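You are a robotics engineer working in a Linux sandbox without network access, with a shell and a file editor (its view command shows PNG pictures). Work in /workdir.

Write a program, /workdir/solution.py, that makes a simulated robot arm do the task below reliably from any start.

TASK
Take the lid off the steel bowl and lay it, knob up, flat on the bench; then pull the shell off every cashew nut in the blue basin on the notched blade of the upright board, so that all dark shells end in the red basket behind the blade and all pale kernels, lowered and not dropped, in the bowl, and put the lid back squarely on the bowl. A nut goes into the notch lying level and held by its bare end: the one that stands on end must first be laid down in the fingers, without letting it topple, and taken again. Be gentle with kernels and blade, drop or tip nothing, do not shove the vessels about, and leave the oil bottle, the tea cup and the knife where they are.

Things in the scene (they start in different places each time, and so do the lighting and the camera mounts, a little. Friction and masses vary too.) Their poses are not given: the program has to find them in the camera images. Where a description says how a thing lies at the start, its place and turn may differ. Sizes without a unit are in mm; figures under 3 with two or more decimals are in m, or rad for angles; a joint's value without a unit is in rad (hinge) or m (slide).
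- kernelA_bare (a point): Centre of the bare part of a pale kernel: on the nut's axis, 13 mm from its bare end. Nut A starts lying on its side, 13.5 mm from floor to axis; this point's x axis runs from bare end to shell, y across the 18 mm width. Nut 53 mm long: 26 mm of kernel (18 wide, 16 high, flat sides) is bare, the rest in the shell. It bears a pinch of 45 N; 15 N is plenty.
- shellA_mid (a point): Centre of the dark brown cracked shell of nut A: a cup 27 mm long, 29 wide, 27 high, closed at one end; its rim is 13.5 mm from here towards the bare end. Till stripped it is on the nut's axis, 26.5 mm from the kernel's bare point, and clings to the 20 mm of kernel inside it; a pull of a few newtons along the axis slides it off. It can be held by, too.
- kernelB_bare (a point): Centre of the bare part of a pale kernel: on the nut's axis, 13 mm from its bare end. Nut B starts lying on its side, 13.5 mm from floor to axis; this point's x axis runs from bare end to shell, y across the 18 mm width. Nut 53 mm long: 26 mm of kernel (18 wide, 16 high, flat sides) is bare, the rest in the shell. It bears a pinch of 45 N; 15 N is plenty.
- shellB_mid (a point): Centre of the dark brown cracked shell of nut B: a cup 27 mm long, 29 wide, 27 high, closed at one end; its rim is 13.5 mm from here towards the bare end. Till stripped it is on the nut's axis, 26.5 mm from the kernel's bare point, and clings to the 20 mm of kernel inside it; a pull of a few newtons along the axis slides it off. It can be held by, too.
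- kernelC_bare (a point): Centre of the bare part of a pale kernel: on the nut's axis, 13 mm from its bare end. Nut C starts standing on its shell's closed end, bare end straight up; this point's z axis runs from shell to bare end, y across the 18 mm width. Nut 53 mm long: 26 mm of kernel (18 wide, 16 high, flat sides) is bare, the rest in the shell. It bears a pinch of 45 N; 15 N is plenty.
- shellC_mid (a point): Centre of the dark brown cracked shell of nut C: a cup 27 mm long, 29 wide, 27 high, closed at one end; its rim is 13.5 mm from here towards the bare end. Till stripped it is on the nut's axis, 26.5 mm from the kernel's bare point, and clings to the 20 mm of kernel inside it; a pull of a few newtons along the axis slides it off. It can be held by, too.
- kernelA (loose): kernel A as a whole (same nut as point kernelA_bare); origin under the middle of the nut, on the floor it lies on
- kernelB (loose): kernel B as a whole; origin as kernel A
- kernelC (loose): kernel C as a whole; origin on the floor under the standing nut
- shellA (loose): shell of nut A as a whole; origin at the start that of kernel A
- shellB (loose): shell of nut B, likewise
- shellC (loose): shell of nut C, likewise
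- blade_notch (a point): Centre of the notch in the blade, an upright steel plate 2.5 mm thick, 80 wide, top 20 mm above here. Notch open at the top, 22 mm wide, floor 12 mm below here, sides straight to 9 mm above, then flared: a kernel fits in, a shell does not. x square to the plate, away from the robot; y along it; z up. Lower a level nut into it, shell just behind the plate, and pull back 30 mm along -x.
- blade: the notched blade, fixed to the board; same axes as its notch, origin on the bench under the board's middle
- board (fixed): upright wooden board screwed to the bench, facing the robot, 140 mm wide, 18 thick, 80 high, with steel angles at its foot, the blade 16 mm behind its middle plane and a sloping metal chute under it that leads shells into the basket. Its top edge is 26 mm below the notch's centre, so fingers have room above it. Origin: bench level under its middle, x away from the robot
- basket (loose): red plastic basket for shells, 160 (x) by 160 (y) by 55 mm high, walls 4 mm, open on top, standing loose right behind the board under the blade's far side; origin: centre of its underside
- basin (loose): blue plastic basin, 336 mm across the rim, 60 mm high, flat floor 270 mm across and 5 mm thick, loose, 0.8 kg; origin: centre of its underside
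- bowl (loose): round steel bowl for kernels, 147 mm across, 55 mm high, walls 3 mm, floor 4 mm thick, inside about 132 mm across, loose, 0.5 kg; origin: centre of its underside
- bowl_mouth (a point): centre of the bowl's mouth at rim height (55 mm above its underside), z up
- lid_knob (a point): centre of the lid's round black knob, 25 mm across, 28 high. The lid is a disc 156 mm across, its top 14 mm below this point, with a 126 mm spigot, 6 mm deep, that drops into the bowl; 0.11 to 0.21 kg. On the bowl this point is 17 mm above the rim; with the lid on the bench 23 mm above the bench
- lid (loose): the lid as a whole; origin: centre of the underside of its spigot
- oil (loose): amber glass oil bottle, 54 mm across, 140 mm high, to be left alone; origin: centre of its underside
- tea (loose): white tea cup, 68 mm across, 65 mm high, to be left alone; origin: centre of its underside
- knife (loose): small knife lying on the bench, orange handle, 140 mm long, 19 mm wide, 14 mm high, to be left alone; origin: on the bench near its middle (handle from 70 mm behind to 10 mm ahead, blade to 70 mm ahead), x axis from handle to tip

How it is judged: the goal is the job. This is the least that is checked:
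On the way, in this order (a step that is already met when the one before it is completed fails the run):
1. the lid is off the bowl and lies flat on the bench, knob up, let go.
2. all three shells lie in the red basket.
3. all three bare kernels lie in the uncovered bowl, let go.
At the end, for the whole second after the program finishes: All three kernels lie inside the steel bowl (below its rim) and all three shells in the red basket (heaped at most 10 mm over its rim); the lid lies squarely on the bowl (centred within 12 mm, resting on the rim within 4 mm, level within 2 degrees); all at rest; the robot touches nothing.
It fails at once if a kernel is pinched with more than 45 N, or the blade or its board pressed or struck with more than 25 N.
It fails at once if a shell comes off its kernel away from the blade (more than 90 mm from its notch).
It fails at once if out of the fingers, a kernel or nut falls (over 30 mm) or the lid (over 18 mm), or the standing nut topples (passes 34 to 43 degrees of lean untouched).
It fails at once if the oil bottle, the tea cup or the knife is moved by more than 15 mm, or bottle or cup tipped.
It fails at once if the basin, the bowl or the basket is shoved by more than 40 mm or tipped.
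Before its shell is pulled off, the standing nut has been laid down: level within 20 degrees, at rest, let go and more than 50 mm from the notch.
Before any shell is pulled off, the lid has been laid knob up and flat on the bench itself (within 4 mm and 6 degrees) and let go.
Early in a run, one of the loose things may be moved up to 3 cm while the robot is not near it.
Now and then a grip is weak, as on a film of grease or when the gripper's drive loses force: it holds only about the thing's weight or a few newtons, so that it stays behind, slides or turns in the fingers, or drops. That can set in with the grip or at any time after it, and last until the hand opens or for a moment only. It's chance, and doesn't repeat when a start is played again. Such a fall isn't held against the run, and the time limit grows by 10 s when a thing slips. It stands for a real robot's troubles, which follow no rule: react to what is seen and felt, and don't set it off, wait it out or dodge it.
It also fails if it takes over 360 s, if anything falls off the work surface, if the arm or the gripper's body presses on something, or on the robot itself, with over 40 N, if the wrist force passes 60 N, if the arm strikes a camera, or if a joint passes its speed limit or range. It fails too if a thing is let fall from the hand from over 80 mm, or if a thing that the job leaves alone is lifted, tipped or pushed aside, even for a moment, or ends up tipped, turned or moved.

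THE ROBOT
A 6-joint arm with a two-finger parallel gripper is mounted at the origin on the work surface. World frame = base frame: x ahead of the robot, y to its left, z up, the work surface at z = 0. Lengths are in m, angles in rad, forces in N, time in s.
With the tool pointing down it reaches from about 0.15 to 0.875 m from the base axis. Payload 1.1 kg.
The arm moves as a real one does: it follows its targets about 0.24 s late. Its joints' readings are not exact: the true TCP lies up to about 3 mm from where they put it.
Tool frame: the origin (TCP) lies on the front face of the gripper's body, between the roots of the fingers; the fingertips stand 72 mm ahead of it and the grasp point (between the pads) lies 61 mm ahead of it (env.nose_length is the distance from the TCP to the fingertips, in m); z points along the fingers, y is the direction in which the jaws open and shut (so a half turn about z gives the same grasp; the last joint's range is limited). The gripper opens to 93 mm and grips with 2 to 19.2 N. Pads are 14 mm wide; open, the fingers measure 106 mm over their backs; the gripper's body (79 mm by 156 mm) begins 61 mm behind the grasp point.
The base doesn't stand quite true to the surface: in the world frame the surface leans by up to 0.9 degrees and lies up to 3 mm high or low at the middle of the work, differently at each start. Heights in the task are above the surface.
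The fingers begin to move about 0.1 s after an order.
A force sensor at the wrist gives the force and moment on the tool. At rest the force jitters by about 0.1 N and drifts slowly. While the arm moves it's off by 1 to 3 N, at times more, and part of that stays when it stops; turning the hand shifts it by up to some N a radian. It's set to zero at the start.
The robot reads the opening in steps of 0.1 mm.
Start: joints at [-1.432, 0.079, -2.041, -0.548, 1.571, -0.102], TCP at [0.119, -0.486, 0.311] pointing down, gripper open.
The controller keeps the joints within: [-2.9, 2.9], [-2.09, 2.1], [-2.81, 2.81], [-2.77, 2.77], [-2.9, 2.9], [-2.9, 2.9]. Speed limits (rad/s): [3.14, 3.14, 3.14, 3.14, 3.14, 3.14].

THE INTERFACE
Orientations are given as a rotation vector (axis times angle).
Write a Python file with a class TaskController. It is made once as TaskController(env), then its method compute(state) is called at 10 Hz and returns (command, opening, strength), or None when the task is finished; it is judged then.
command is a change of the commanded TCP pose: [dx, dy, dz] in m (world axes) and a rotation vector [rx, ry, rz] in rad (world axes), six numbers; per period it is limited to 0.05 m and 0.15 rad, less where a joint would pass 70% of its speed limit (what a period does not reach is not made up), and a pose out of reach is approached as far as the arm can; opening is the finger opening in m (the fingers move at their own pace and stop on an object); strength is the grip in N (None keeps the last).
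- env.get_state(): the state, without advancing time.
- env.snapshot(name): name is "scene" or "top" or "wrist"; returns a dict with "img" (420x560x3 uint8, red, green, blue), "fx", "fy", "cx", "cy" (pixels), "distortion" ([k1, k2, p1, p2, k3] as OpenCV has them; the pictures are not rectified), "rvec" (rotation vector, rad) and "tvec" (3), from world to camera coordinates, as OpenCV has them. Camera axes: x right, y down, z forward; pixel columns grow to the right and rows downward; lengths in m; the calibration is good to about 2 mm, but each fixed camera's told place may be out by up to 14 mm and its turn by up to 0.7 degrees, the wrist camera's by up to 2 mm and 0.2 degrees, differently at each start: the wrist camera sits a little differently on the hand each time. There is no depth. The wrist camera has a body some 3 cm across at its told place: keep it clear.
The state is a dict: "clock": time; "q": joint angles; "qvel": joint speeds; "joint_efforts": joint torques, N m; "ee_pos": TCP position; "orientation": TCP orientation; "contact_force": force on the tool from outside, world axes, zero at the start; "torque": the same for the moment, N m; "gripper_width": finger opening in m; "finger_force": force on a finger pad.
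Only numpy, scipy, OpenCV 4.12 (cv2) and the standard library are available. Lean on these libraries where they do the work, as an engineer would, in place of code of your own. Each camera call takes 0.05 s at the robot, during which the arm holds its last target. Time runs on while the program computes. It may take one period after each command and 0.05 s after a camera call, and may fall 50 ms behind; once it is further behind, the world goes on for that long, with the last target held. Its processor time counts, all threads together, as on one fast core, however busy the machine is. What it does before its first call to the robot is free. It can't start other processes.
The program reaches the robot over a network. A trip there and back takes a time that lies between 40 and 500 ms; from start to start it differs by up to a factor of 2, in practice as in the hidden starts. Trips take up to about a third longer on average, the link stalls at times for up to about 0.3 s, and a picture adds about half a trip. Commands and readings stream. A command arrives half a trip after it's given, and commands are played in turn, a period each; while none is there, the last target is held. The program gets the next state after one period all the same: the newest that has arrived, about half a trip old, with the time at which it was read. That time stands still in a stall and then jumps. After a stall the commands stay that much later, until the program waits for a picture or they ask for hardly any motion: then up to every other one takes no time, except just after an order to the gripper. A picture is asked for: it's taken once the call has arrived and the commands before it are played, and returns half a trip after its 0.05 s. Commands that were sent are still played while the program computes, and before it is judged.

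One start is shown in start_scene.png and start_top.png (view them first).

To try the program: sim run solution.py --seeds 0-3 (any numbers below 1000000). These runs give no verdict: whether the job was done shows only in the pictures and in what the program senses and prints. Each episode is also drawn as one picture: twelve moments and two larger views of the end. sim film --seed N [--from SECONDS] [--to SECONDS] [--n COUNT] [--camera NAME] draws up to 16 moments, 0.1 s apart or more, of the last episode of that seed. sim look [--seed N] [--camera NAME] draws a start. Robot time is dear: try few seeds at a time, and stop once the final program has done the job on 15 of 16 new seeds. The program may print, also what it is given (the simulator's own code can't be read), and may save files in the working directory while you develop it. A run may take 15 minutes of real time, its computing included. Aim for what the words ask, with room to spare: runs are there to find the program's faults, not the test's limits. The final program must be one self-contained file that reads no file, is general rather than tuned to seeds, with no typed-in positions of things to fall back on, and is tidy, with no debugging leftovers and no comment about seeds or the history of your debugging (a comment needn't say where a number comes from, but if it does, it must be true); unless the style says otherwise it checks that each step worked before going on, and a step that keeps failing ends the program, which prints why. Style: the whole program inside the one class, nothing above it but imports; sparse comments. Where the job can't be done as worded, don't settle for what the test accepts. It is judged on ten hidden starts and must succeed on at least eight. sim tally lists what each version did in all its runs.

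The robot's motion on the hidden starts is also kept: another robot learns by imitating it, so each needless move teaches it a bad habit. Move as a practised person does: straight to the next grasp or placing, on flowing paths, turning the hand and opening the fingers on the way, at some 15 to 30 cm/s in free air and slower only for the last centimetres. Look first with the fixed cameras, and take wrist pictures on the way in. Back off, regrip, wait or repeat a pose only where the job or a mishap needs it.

View /workdir/start_scene.png

View /workdir/start_top.png

```bash
cd /workdir; ls -la; sim --help; sim run --help; sim film --help; sim look --help; nproc; python3 -V
```

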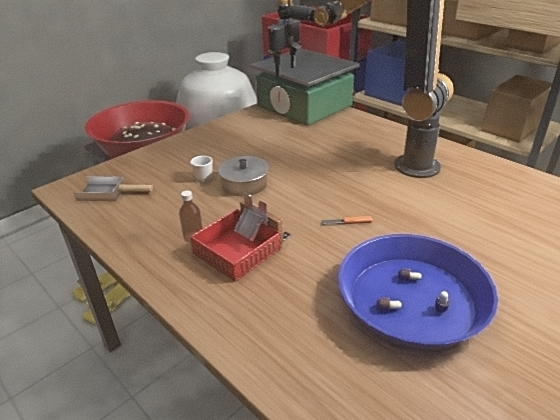

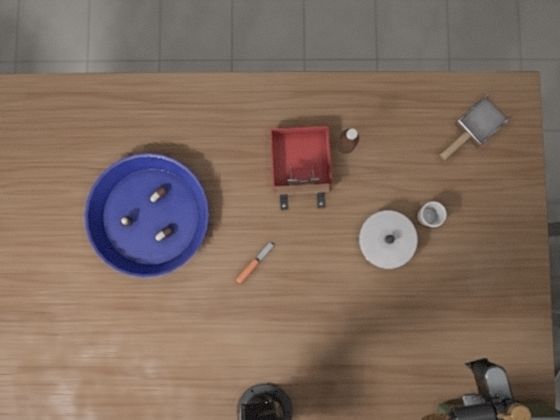

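```text
total 656
drwxr-xr-x  3 agent agent   4096 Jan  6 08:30 .
drwxr-xr-x 23 root  root    4096 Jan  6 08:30 ..
drwxr-xr-x  2 agent agent   4096 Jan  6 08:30 pics
-rw-r--r--  1 agent agent 364865 Jan  1  1970 start_scene.png
-rw-r--r--  1 agent agent 287401 Jan  1  1970 start_top.png
usage: sim [-h] {run,look,film,tally} ...

positional arguments:
  {run,look,film,tally}

options:
  -h, --help            show this help message and exit
usage: sim run [-h] [--seeds SEEDS] [--film] program

positional arguments:
  program

options:
  -h, --help     show this help message and exit
  --seeds SEEDS
  --film
usage: sim film [-h] [--seed SEED] [--from START] [--to STOP] [--n N]
                [--camera CAMERA]

options:
  -h, --help       show this help message and exit
  --seed SEED
  --from START
  --to STOP
  --n N
  --camera CAMERA
usage: sim look [-h] [--seed SEED] [--camera CAMERA]

options:
  -h, --help       show this help message and exit
  --seed SEED
  --camera CAMERA
4
Python 3.13.15
```

```bash
cd /workdir; mkdir -p d; cat > probe.py <<'E'
import numpy as np, cv2, pickle, time, os
class TaskController:
    def __init__(s, env):
        s.env=env; s.n=0
    def compute(s, st):
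        if s.n==0:
            print(st, s.env.nose_length, [a for a in dir(s.env) if a[0]!='_'])
            o={'st':st}
            for c in ('top','scene','wrist'):
                o[c]=s.env.snapshot(c); print(c,{k:v for k,v in o[c].items() if k!='img'}, s.env.get_state()['clock'])
            pickle.dump(o,open('d/p_%d.pkl'%(time.time()*1000),'wb'))
            return None
E
sim run probe.py --seeds 0-5; ls d pics
```

```text
seed 0: ran (2.07 s)
  peaks (forces smoothed over 0.04 s; joint_speed as a share of its limit): {'wrist_N': 0.03, 'joint_speed': 0.0}
  printed:
    {'clock': 0.0, 'q': array([-1.43230968,  0.07923952, -2.04051658, -0.54761438,  1.57079902,
           -0.10233003]), 'qvel': array([ 1.37012716e-03, -5.25200340e-04, -2.52646753e-03, -3.66398783e-04,
           -1.74136600e-03,  1.48324725e-05]), 'joint_efforts': array([-2.30407719e-02, -9.75702523e+00,  9.57337146e+00, -1.66972554e+00,
           -1.18775848e-04,  2.47283255e-03]), 'ee_pos': array([ 0.11924222, -0.48549779,  0.31052974]), 'orientation': array([-2.47145492e+00,  1.93794554e+00,  1.51773793e-03]), 'contact_force': array([0., 0., 0.]), 'torque': array([-3.55651279e-05, -5.00412712e-04,  3.02704854e-04]), 'finger_force': 0.0, 'gripper_width': 0.093114} 0.0724 ['Unreachable', 'get_state', 'nose_length', 'snapshot']
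    top {'fx': 525.3622950065779, 'fy': 525.3622950065779, 'cx': 278.2374066913901, 'cy': 209.24426180753497, 'distortion': array([-0.0276685,  0.       ,  0.       ,  0.       ,  0.       ]), 'rvec': array([ 2.15401406, -2.18307483,  0.09729285]), 'tvec': array([-0.04931543,  0.57378322,  1.42080622])} 0.1833
    scene {'fx': 459.90132939897114, 'fy': 459.90132939897114, 'cx': 286.9681203041985, 'cy': 208.49936543808482, 'distortion': array([-0.01416799,  0.        ,  0.        ,  0.        ,  0.        ]), 'rvec': array([ 0.94665743,  2.34034856, -1.16649637]), 'tvec': array([ 0.41335653, -0.13367605,  1.54882602])} 0.4417
    wrist {'fx': 381.44862034454985, 'fy': 381.44862034454985, 'cx': 282.9792531489799, 'cy': 206.49123505715505, 'distortion': array([0.01439522, 0.        , 0.        , 0.        , 0.        ]), 'rvec': array([-0.36828011,  3.03882165,  0.50028331]), 'tvec': array([-0.00770989,  0.43144375,  0.54789509])} 0.6833
seed 1: ran (2.25 s)
  peaks (forces smoothed over 0.04 s; joint_speed as a share of its limit): {'wrist_N': 0.01, 'joint_speed': 0.0}
  printed:
    {'clock': 0.0, 'q': array([-1.43230501,  0.07925764, -2.04053624, -0.54763353,  1.57079319,
           -0.10229322]), 'qvel': array([-0.00042986,  0.00052687, -0.00184076,  0.00031174,  0.0030251 ,
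            0.00192558]), 'joint_efforts': array([ 1.29202464e-01, -9.86281813e+00,  9.53962492e+00, -1.66366661e+00,
            1.47878693e-02,  5.88875782e-03]), 'ee_pos': array([ 0.11924338, -0.48549474,  0.3105144 ]), 'orientation': array([-2.47141692e+00,  1.93797987e+00,  1.54518541e-03]), 'contact_force': array([0., 0., 0.]), 'torque': array([0.00580007, 0.00386649, 0.00218553]), 'finger_force': 0.0, 'gripper_width': 0.093114} 0.0724 ['Unreachable', 'get_state', 'nose_length', 'snapshot']
    top {'fx': 525.3622950065779, 'fy': 525.3622950065779, 'cx': 278.2374066913901, 'cy': 209.24426180753497, 'distortion': array([-0.0276685,  0.       ,  0.       ,  0.       ,  0.       ]), 'rvec': array([ 2.14847008, -2.19250065,  0.09339874]), 'tvec': array([-0.019027  ,  0.56020831,  1.43730494])} 0.2333
    scene {'fx': 459.90132939897114, 'fy': 459.90132939897114, 'cx': 286.9681203041985, 'cy': 208.49936543808482, 'distortion': array([-0.01416799,  0.        ,  0.        ,  0.        ,  0.        ]), 'rvec': array([ 0.96189813,  2.30780198, -1.18754173]), 'tvec': array([ 0.41125016, -0.15579068,  1.52281409])} 0.525
    wrist {'fx': 381.44862034454985, 'fy': 381.44862034454985, 'cx': 282.9792531489799, 'cy': 206.49123505715505, 'distortion': array([0.01439522, 0.        , 0.        , 0.        , 0.        ]), 'rvec': array([-0.36826285,  3.03881563,  0.50028267]), 'tvec': array([-0.00771455,  0.4314448 ,  0.54789287])} 0.825
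seed 2: ran (2.51 s)
  peaks (forces smoothed over 0.04 s; joint_speed as a share of its limit): {'wrist_N': 0.05, 'joint_speed': 0.0}
  printed:
    {'clock': 0.0, 'q': array([-1.43227485,  0.07894354, -2.04170006, -0.54761597,  1.5707901 ,
           -0.10228152]), 'qvel': array([-0.00070267, -0.005091  ,  0.00124153, -0.00015227,  0.00089944,
           -0.0018572 ]), 'joint_efforts': array([-5.92408562e-02, -1.22691268e+01,  8.54998250e+00, -1.66970839e+00,
           -1.65032429e-03, -4.46705853e-03]), 'ee_pos': array([ 0.11920223, -0.4850938 ,  0.31012575]), 'orientation': array([-2.47096231,  1.93758656,  0.0025284 ]), 'contact_force': array([0., 0., 0.]), 'torque': array([-8.90376225e-05,  8.42623146e-04,  6.35416597e-04]), 'finger_force': 0.0, 'gripper_width': 0.093114} 0.0724 ['Unreachable', 'get_state', 'nose_length', 'snapshot']
    top {'fx': 525.3622950065779, 'fy': 525.3622950065779, 'cx': 278.2374066913901, 'cy': 209.24426180753497, 'distortion': array([-0.0276685,  0.       ,  0.       ,  0.       ,  0.       ]), 'rvec': array([ 2.184758  , -2.15491055,  0.1270814 ]), 'tvec': array([-0.06245568,  0.57826948,  1.44007991])} 0.275
    scene {'fx': 459.90132939897114, 'fy': 459.90132939897114, 'cx': 286.9681203041985, 'cy': 208.49936543808482, 'distortion': array([-0.01416799,  0.        ,  0.        ,  0.        ,  0.        ]), 'rvec': array([ 0.97606038,  2.34049182, -1.19376085]), 'tvec': array([ 0.43311055, -0.16536346,  1.54541659])} 0.6833
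    wrist {'fx': 381.44862034454985, 'fy': 381.44862034454985, 'cx': 282.9792531489799, 'cy': 206.49123505715505, 'distortion': array([0.01439522, 0.        , 0.        , 0.        , 0.        ]), 'rvec': array([-0.36827926,  3.03865898,  0.50121659]), 'tvec': array([-0.00764639,  0.43084893,  0.54772967])} 1.0833
seed 3: ran (2.08 s)
  peaks (forces smoothed over 0.04 s; joint_speed as a share of its limit): {'wrist_N': 0.04, 'joint_speed': 0.0}
  printed:
    {'clock': 0.0, 'q': array([-1.43228343,  0.07892055, -2.04170724, -0.5476209 ,  1.57083128,
           -0.10230005]), 'qvel': array([-0.00146632, -0.00274832,  0.00082468,  0.00068699, -0.00056712,
           -0.00140073]), 'joint_efforts': array([-1.53954375e-01, -1.23821300e+01,  8.51144382e+00, -1.65801803e+00,
           -5.72056064e-03, -1.01593390e-03]), 'ee_pos': array([ 0.11920287, -0.48509082,  0.31013456]), 'orientation': array([-2.47095994e+00,  1.93756493e+00,  2.46003470e-03]), 'contact_force': array([0., 0., 0.]), 'torque': array([-0.00456607,  0.00071517,  0.00348083]), 'finger_force': 0.0, 'gripper_width': 0.093114} 0.0724 ['Unreachable', 'get_state', 'nose_length', 'snapshot']
    top {'fx': 525.3622950065779, 'fy': 525.3622950065779, 'cx': 278.2374066913901, 'cy': 209.24426180753497, 'distortion': array([-0.0276685,  0.       ,  0.       ,  0.       ,  0.       ]), 'rvec': array([ 2.19684924, -2.14587013,  0.09211467]), 'tvec': array([-0.05147135,  0.54692988,  1.44677515])} 0.1917
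    scene {'fx': 459.90132939897114, 'fy': 459.90132939897114, 'cx': 286.9681203041985, 'cy': 208.49936543808482, 'distortion': array([-0.01416799,  0.        ,  0.        ,  0.        ,  0.        ]), 'rvec': array([ 0.98106937,  2.34718761, -1.19408075]), 'tvec': array([ 0.44081823, -0.16395888,  1.53553804])} 0.4333
    wrist {'fx': 381.44862034454985, 'fy': 381.44862034454985, 'cx': 282.9792531489799, 'cy': 206.49123505715505, 'distortion': array([0.01439522, 0.        , 0.        , 0.        , 0.        ]), 'rvec': array([-0.36829105,  3.03866637,  0.50120749]), 'tvec': array([-0.00764242,  0.43085188,  0.54773088])} 0.7083
seed 4: ran (2.18 s)
  peaks (forces smoothed over 0.04 s; joint_speed as a share of its limit): {'wrist_N': 0.02, 'joint_speed': 0.0}
  printed:
    {'clock': 0.0, 'q': array([-1.43230003,  0.07925898, -2.04169116, -0.54761055,  1.57079843,
           -0.10230134]), 'qvel': array([-0.00046339,  0.00053381, -0.00056449, -0.00161011, -0.00115183,
            0.00016182]), 'joint_efforts': array([ 1.00165063e-01, -9.89759835e+00,  8.49201224e+00, -1.65999966e+00,
            9.68728544e-04, -3.25782987e-03]), 'ee_pos': array([ 0.11919442, -0.48512063,  0.30997235]), 'orientation': array([-2.47078172,  1.93745565,  0.00287161]), 'contact_force': array([0., 0., 0.]), 'torque': array([ 0.00080999, -0.00151494,  0.00708919]), 'finger_force': 0.0, 'gripper_width': 0.093114} 0.0724 ['Unreachable', 'get_state', 'nose_length', 'snapshot']
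    top {'fx': 525.3622950065779, 'fy': 525.3622950065779, 'cx': 278.2374066913901, 'cy': 209.24426180753497, 'distortion': array([-0.0276685,  0.       ,  0.       ,  0.       ,  0.       ]), 'rvec': array([ 2.17235612, -2.15914179,  0.09516802]), 'tvec': array([-0.03787871,  0.56516856,  1.43717613])} 0.2167
    scene {'fx': 459.90132939897114, 'fy': 459.90132939897114, 'cx': 286.9681203041985, 'cy': 208.49936543808482, 'distortion': array([-0.01416799,  0.        ,  0.        ,  0.        ,  0.        ]), 'rvec': array([ 0.97126027,  2.29634042, -1.21707858]), 'tvec': array([ 0.3950648 , -0.12442305,  1.57088273])} 0.55
    wrist {'fx': 381.44862034454985, 'fy': 381.44862034454985, 'cx': 282.9792531489799, 'cy': 206.49123505715505, 'distortion': array([0.01439522, 0.        , 0.        , 0.        , 0.        ]), 'rvec': array([-0.36825909,  3.03849454,  0.50211318]), 'tvec': array([-0.00763535,  0.43071691,  0.54768556])} 0.8083
seed 5: ran (2.38 s)
  peaks (forces smoothed over 0.04 s; joint_speed as a share of its limit): {'wrist_N': 0.01, 'joint_speed': 0.0}
  printed:
    {'clock': 0.0, 'q': array([-1.43228846,  0.07923405, -2.04170437, -0.54764018,  1.57080878,
           -0.10231873]), 'qvel': array([ 0.00074806,  0.00291135, -0.00218446, -0.0021396 ,  0.00054488,
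           -0.00032451]), 'joint_efforts': array([-4.26293699e-02, -9.72038330e+00,  8.55462828e+00, -1.66645640e+00,
           -7.09256164e-03,  2.87572137e-03]), 'ee_pos': array([ 0.11920105, -0.4851169 ,  0.30998296]), 'orientation': array([-2.47082651,  1.93743303,  0.00281362]), 'contact_force': array([0., 0., 0.]), 'torque': array([-0.00682257, -0.00239957, -0.00058206]), 'finger_force': 0.0, 'gripper_width': 0.093114} 0.0724 ['Unreachable', 'get_state', 'nose_length', 'snapshot']
    top {'fx': 525.3622950065779, 'fy': 525.3622950065779, 'cx': 278.2374066913901, 'cy': 209.24426180753497, 'distortion': array([-0.0276685,  0.       ,  0.       ,  0.       ,  0.       ]), 'rvec': array([ 2.15049449, -2.19722723,  0.10519827]), 'tvec': array([-0.04258056,  0.55798179,  1.42398619])} 0.4
    scene {'fx': 459.90132939897114, 'fy': 459.90132939897114, 'cx': 286.9681203041985, 'cy': 208.49936543808482, 'distortion': array([-0.01416799,  0.        ,  0.        ,  0.        ,  0.        ]), 'rvec': array([ 0.90628533,  2.3458927 , -1.18659225]), 'tvec': array([ 0.45748241, -0.11411902,  1.53245082])} 0.7
    wrist {'fx': 381.44862034454985, 'fy': 381.44862034454985, 'cx': 282.9792531489799, 'cy': 206.49123505715505, 'distortion': array([0.01439522, 0.        , 0.        , 0.        , 0.        ]), 'rvec': array([-0.36827435,  3.03849798,  0.50211834]), 'tvec': array([-0.0076327 ,  0.43071418,  0.54768529])} 1.0
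6 run
d:
p_1799224295485.pkl
p_1799224295506.pkl
p_1799224295652.pkl
p_1799224295907.pkl
p_1799224299621.pkl
p_1799224299923.pkl

pics:
```

```bash
cd /workdir; cat > m.py <<'E'
import pickle,glob,cv2,numpy as np
from scipy.spatial.transform import Rotation as R
np.set_printoptions(precision=4,suppress=True)
fs=sorted(glob.glob('d/p_*.pkl'))
for c in ('top','scene','wrist'):
    ims=[pickle.load(open(f,'rb'))[c]['img'][...,::-1] for f in fs]
    cv2.imwrite(f'd/{c}.png',np.vstack([np.hstack(ims[:3]),np.hstack(ims[3:6])]))
o=pickle.load(open(fs[0],'rb'))
for c in ('top','scene','wrist'):
    Rc=R.from_rotvec(o[c]['rvec']).as_matrix(); p=-Rc.T@o[c]['tvec']; print(c,p,Rc)
Rt=R.from_rotvec(o['st']['orientation']).as_matrix()
print(Rt); print(Rt.T@(p-o['st']['ee_pos'])); print(Rt.T@Rc.T)
E
python3 m.py
```

View /workdir/d/top.png

View /workdir/d/scene.png

View /workdir/d/wrist.png

```text
top [ 0.4139 -0.0499  1.4904] [[ 0.0237 -0.9997 -0.0055]
 [-0.9956 -0.0231 -0.0913]
 [ 0.0911  0.0076 -0.9958]]
scene [1.243  0.6423 0.7883] [[-0.7085  0.7055 -0.0169]
 [ 0.4291  0.4116 -0.804 ]
 [-0.5603 -0.5769 -0.5944]]
wrist [ 0.1324 -0.5688  0.3803] [[-0.971  -0.239   0.0007]
 [-0.2261  0.9196  0.3212]
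 [-0.0775  0.3118 -0.947 ]]
[[ 0.2385 -0.9711 -0.0003]
 [-0.9711 -0.2385  0.0022]
 [-0.0022 -0.0003 -1.    ]]
[ 0.0843  0.0071 -0.0704]
[[ 0.0005 -0.9477 -0.3192]
 [ 1.      0.0002  0.0011]
 [-0.001  -0.3192  0.9477]]
```

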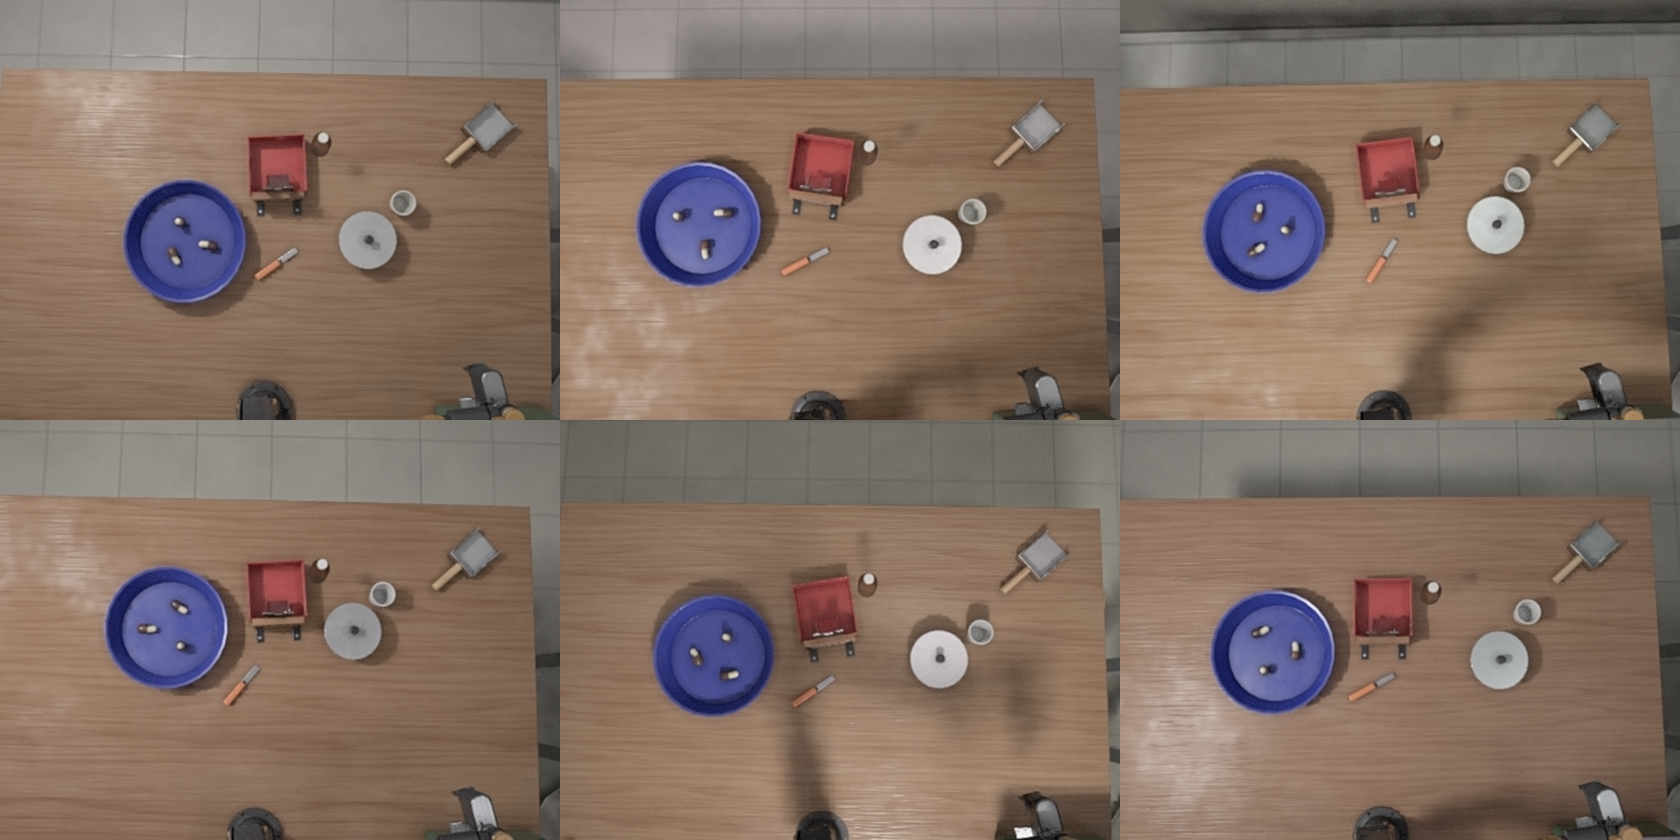

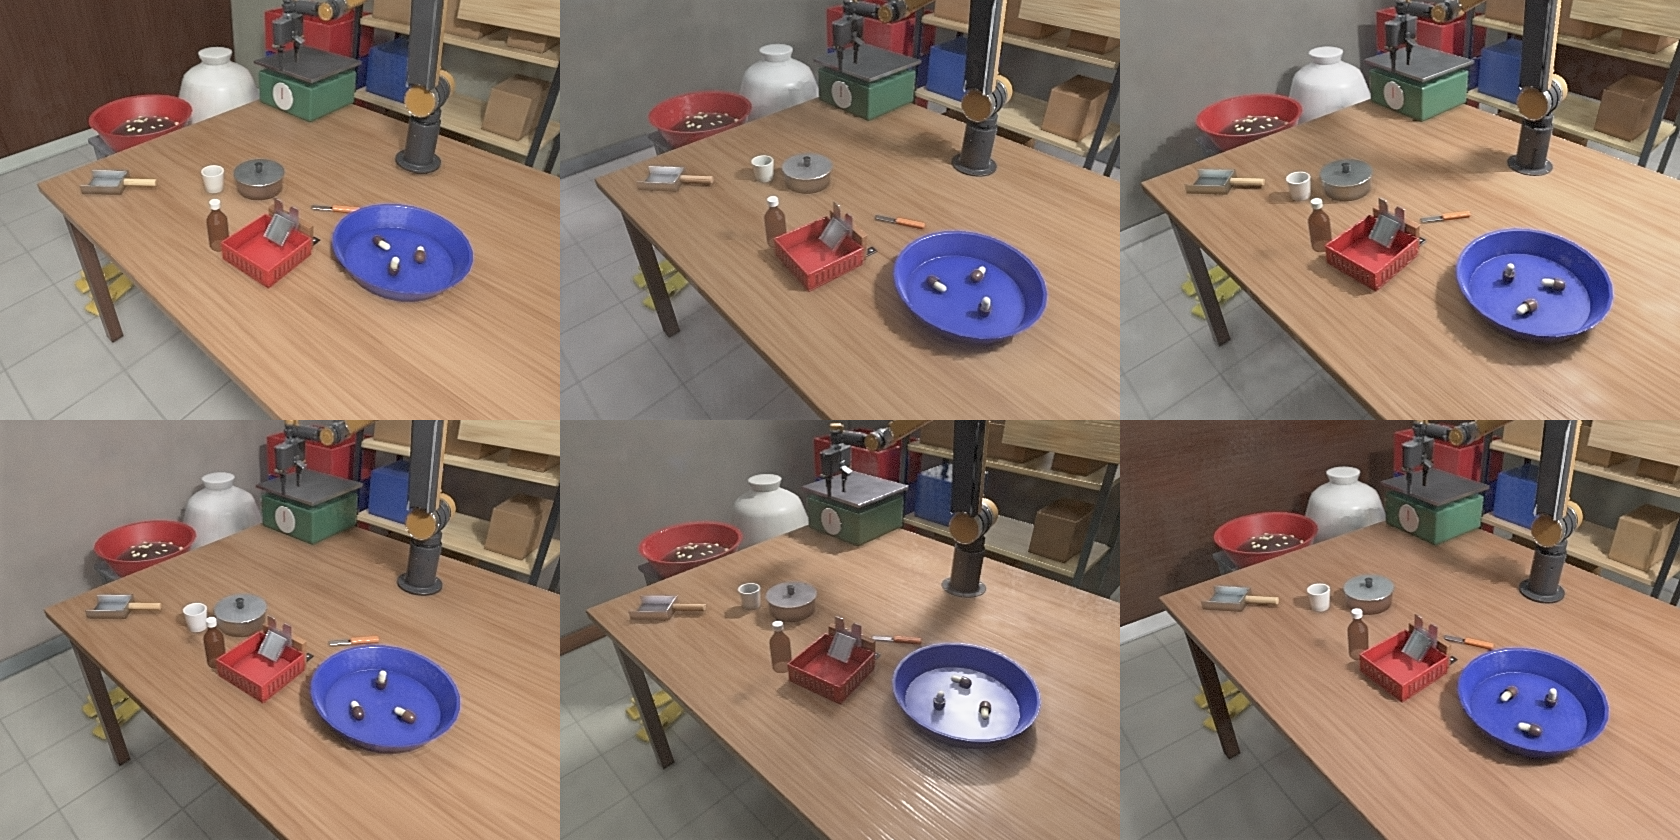

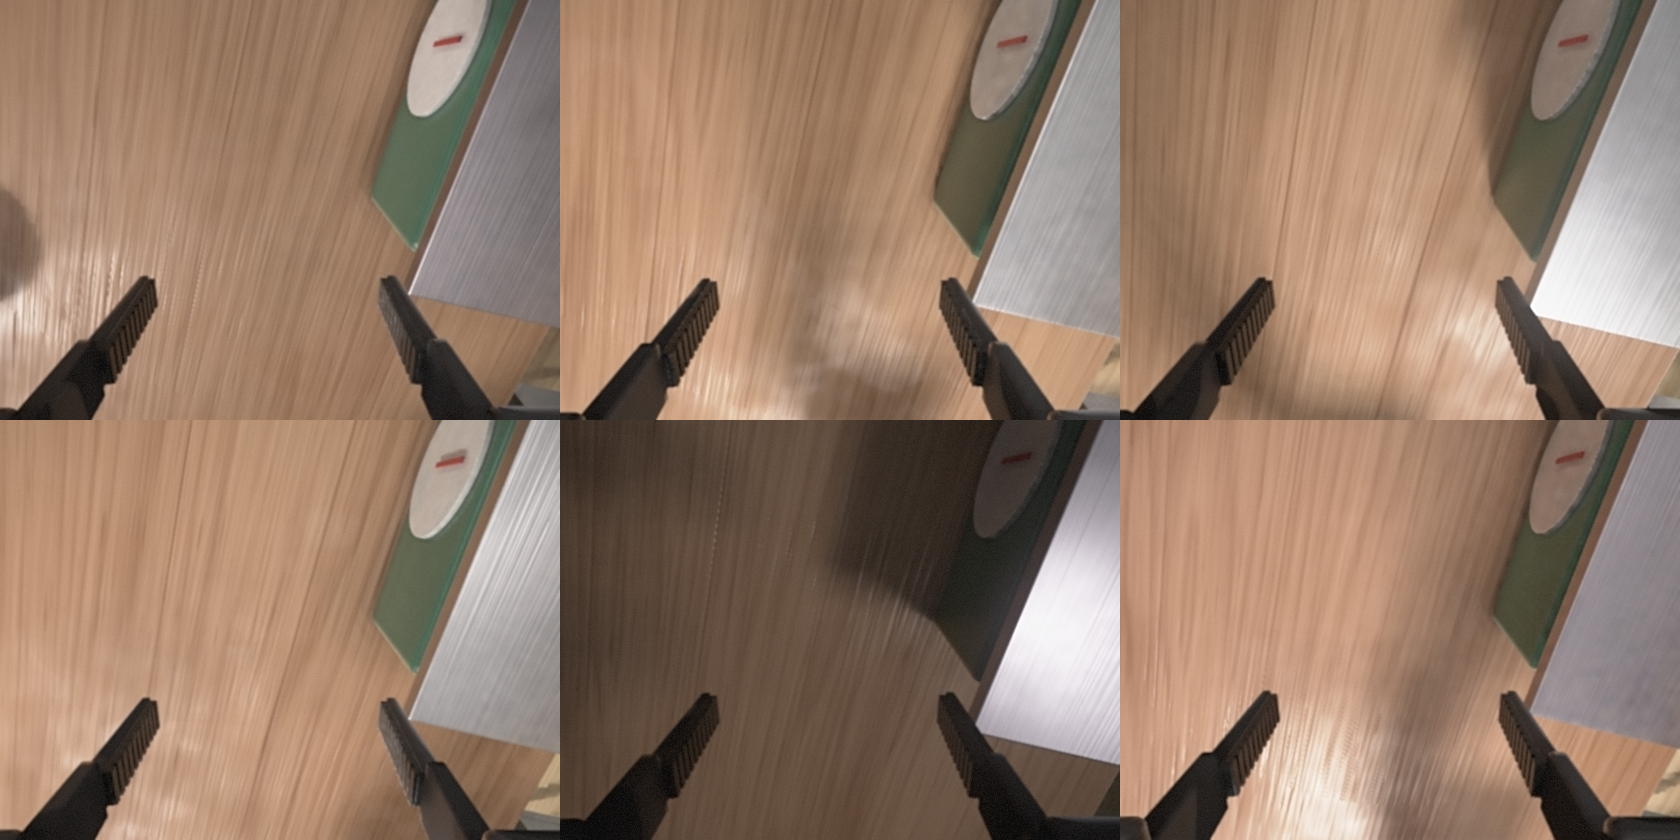

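```bash
cd /workdir; cat > probe2.py <<'E'
import numpy as np, cv2, pickle, time
from scipy.spatial.transform import Rotation as R
class TaskController:
    def __init__(s, env):
        s.env=env; s.g=None; s.pics=[]; s.log=[]; s.op=0.093
    def rot(s,yaw,tilt): return R.from_euler('ZYX',[yaw,tilt,np.pi])
    def compute(s, st):
        s.st=st
        if s.g is None: s.g=s.job()
        c=next(s.g,None)
        if c is None:
            pickle.dump((s.pics,s.log),open('d/q_%d.pkl'%(time.time()*1000),'wb')); return None
        s.log.append((st,s.p.copy(),s.op))
        return c,s.op,15
    def tcp(s,p):
        r=s.rot(p[3],p[4]); return p[:3]-r.apply([0,0,0.061]),r
    def go(s,q,v=0.25):
        q=np.array(q,float); a=s.p.copy()
        n=int(max(np.linalg.norm(q[:3]-a[:3])/v,np.abs(q[3:]-a[3:]).max()/1.1,0.3)*15)+1
        for i in range(1,n+1):
            u=i/n; u=u*u*(3-2*u); b=a+(q-a)*u
            t0,r0=s.tcp(s.p); t1,r1=s.tcp(b); s.p=b
            yield np.r_[t1-t0,(r1*r0.inv()).as_rotvec()]
    def wait(s,n):
        for i in range(n): yield np.zeros(6)
    def snap(s,tag,c='wrist'):
        o=s.env.snapshot(c); s.pics.append((tag,c,o,s.env.get_state(),s.p.copy())); return o
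    def back(s,o,uv,z):
        K=np.array([[o['fx'],0,o['cx']],[0,o['fy'],o['cy']],[0,0,1]])
        n=cv2.undistortPoints(np.array([[uv]],float),K,o['distortion'])[0,0]
        Rc=R.from_rotvec(o['rvec']).as_matrix(); c=-Rc.T@o['tvec']; d=Rc.T@np.r_[n,1]
        return c+d*(z-c[2])/d[2]
    def job(s):
        r=R.from_rotvec(s.st['orientation']); m=r.as_matrix()
        s.p=np.r_[s.st['ee_pos']+r.apply([0,0,.061]),np.arctan2(m[1,0],m[0,0]),0]
        s.snap('start')
        o=s.snap('top','top'); s.snap('scene','scene')
        hsv=cv2.cvtColor(o['img'],cv2.COLOR_RGB2HSV)
        def blob(m):
            n,l,stt,c=cv2.connectedComponentsWithStats(m.astype('uint8')); i=1+np.argmax(stt[1:,4]); return stt[i,:2]+stt[i,2:4]/2
        basin=s.back(o,blob((hsv[...,0]>105)&(hsv[...,0]<135)&(hsv[...,1]>100)),.06)
        bask=s.back(o,blob(((hsv[...,0]>172)|(hsv[...,0]<4))&(hsv[...,1]>130)),.055)
        g=cv2.cvtColor(o['img'],cv2.COLOR_RGB2GRAY)
        m=(hsv[...,1]<50).astype('uint8'); m[:150]=0; m[300:]=0; m[:,:310]=0; m[:,440:]=0
        m=cv2.morphologyEx(m,cv2.MORPH_CLOSE,np.ones((5,5))); dt=cv2.distanceTransform(m,cv2.DIST_L2,5)
        lid=s.back(o,cv2.minMaxLoc(dt)[3],.058)
        print(basin,bask,lid)
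        s.op=0.05
        yield from s.go([lid[0]-.03,lid[1]-.03,.2,-.6,0]); s.snap('lid_mv')
        yield from s.wait(8); s.snap('lid')
        yield from s.go([lid[0],lid[1],.13,-.6,0]); s.snap('lid2')
        n=bask+[-.085,0,0]
        yield from s.go([n[0]-.04,n[1]-.08,.2,0,0]); s.snap('bl1')
        yield from s.go([n[0]-.03,n[1],.16,0,0]); s.snap('bl2mv')
        yield from s.wait(8); s.snap('bl2')
        yield from s.go([n[0]-.03,n[1]+.06,.17,0,0]); s.snap('bl3')
        yield from s.go([basin[0]-.03,basin[1],.18,0.3,0]); o=s.snap('basin')
        hsv=cv2.cvtColor(o['img'],cv2.COLOR_RGB2HSV)
        yield from s.go([basin[0],basin[1],.09,0.3,0]); o=s.snap('basin2')
        yield from s.go([basin[0],basin[1],.09,2.0,0]); o=s.snap('basin3')
        yield from s.go([basin[0],basin[1],.11,2.0,0.7]); o=s.snap('basin4');s.snap('t1','scene')
        yield from s.go([basin[0],basin[1],.11,0.4,-0.85]); o=s.snap('basin5');s.snap('t2','scene')
        s.op=0.018
        yield from s.wait(10); s.snap('fing')
E
sim run probe2.py --seeds 0-4
```

```text
seed 0: ran (22.08 s)
  peaks (forces smoothed over 0.04 s; joint_speed as a share of its limit): {'wrist_N': 0.61, 'joint_speed': 0.54}
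  printed:
    [0.53241357 0.32030234 0.06      ] [ 0.69232188 -0.01037142  0.055     ] [ 0.4730679  -0.30728179  0.058     ]
seed 1: ran (23.62 s)
  peaks (forces smoothed over 0.04 s; joint_speed as a share of its limit): {'wrist_N': 0.66, 'joint_speed': 0.55}
  printed:
    [0.50192871 0.33565588 0.06      ] [ 0.67016196 -0.00189892  0.055     ] [ 0.51105947 -0.29248476  0.058     ]
seed 2: ran (25.22 s)
  peaks (forces smoothed over 0.04 s; joint_speed as a share of its limit): {'wrist_N': 0.69, 'joint_speed': 0.52}
  printed:
    [0.57638521 0.25532846 0.06      ] [ 0.68755523 -0.04661647  0.055     ] [ 0.5742791  -0.26030775  0.058     ]
seed 3: ran (21.94 s)
  peaks (forces smoothed over 0.04 s; joint_speed as a share of its limit): {'wrist_N': 0.66, 'joint_speed': 0.57}
  printed:
    [0.45199046 0.21435914 0.06      ] [ 0.67215838 -0.03102903  0.055     ] [ 0.46920989 -0.28249674  0.058     ]
seed 4: ran (22.51 s)
  peaks (forces smoothed over 0.04 s; joint_speed as a share of its limit): {'wrist_N': 0.65, 'joint_speed': 0.56}
  printed:
    [0.48707036 0.30315365 0.06      ] [0.61698236 0.00336862 0.055     ] [ 0.48550676 -0.30596537  0.058     ]
seed 0 drawn, picture: /workdir/pics/film_11_0.png
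seed 1 drawn, picture: /workdir/pics/film_11_1.png
seed 2 drawn, picture: /workdir/pics/film_11_2.png
seed 3 drawn, picture: /workdir/pics/film_11_3.png
seed 4 drawn, picture: /workdir/pics/film_11_4.png
5 run
```

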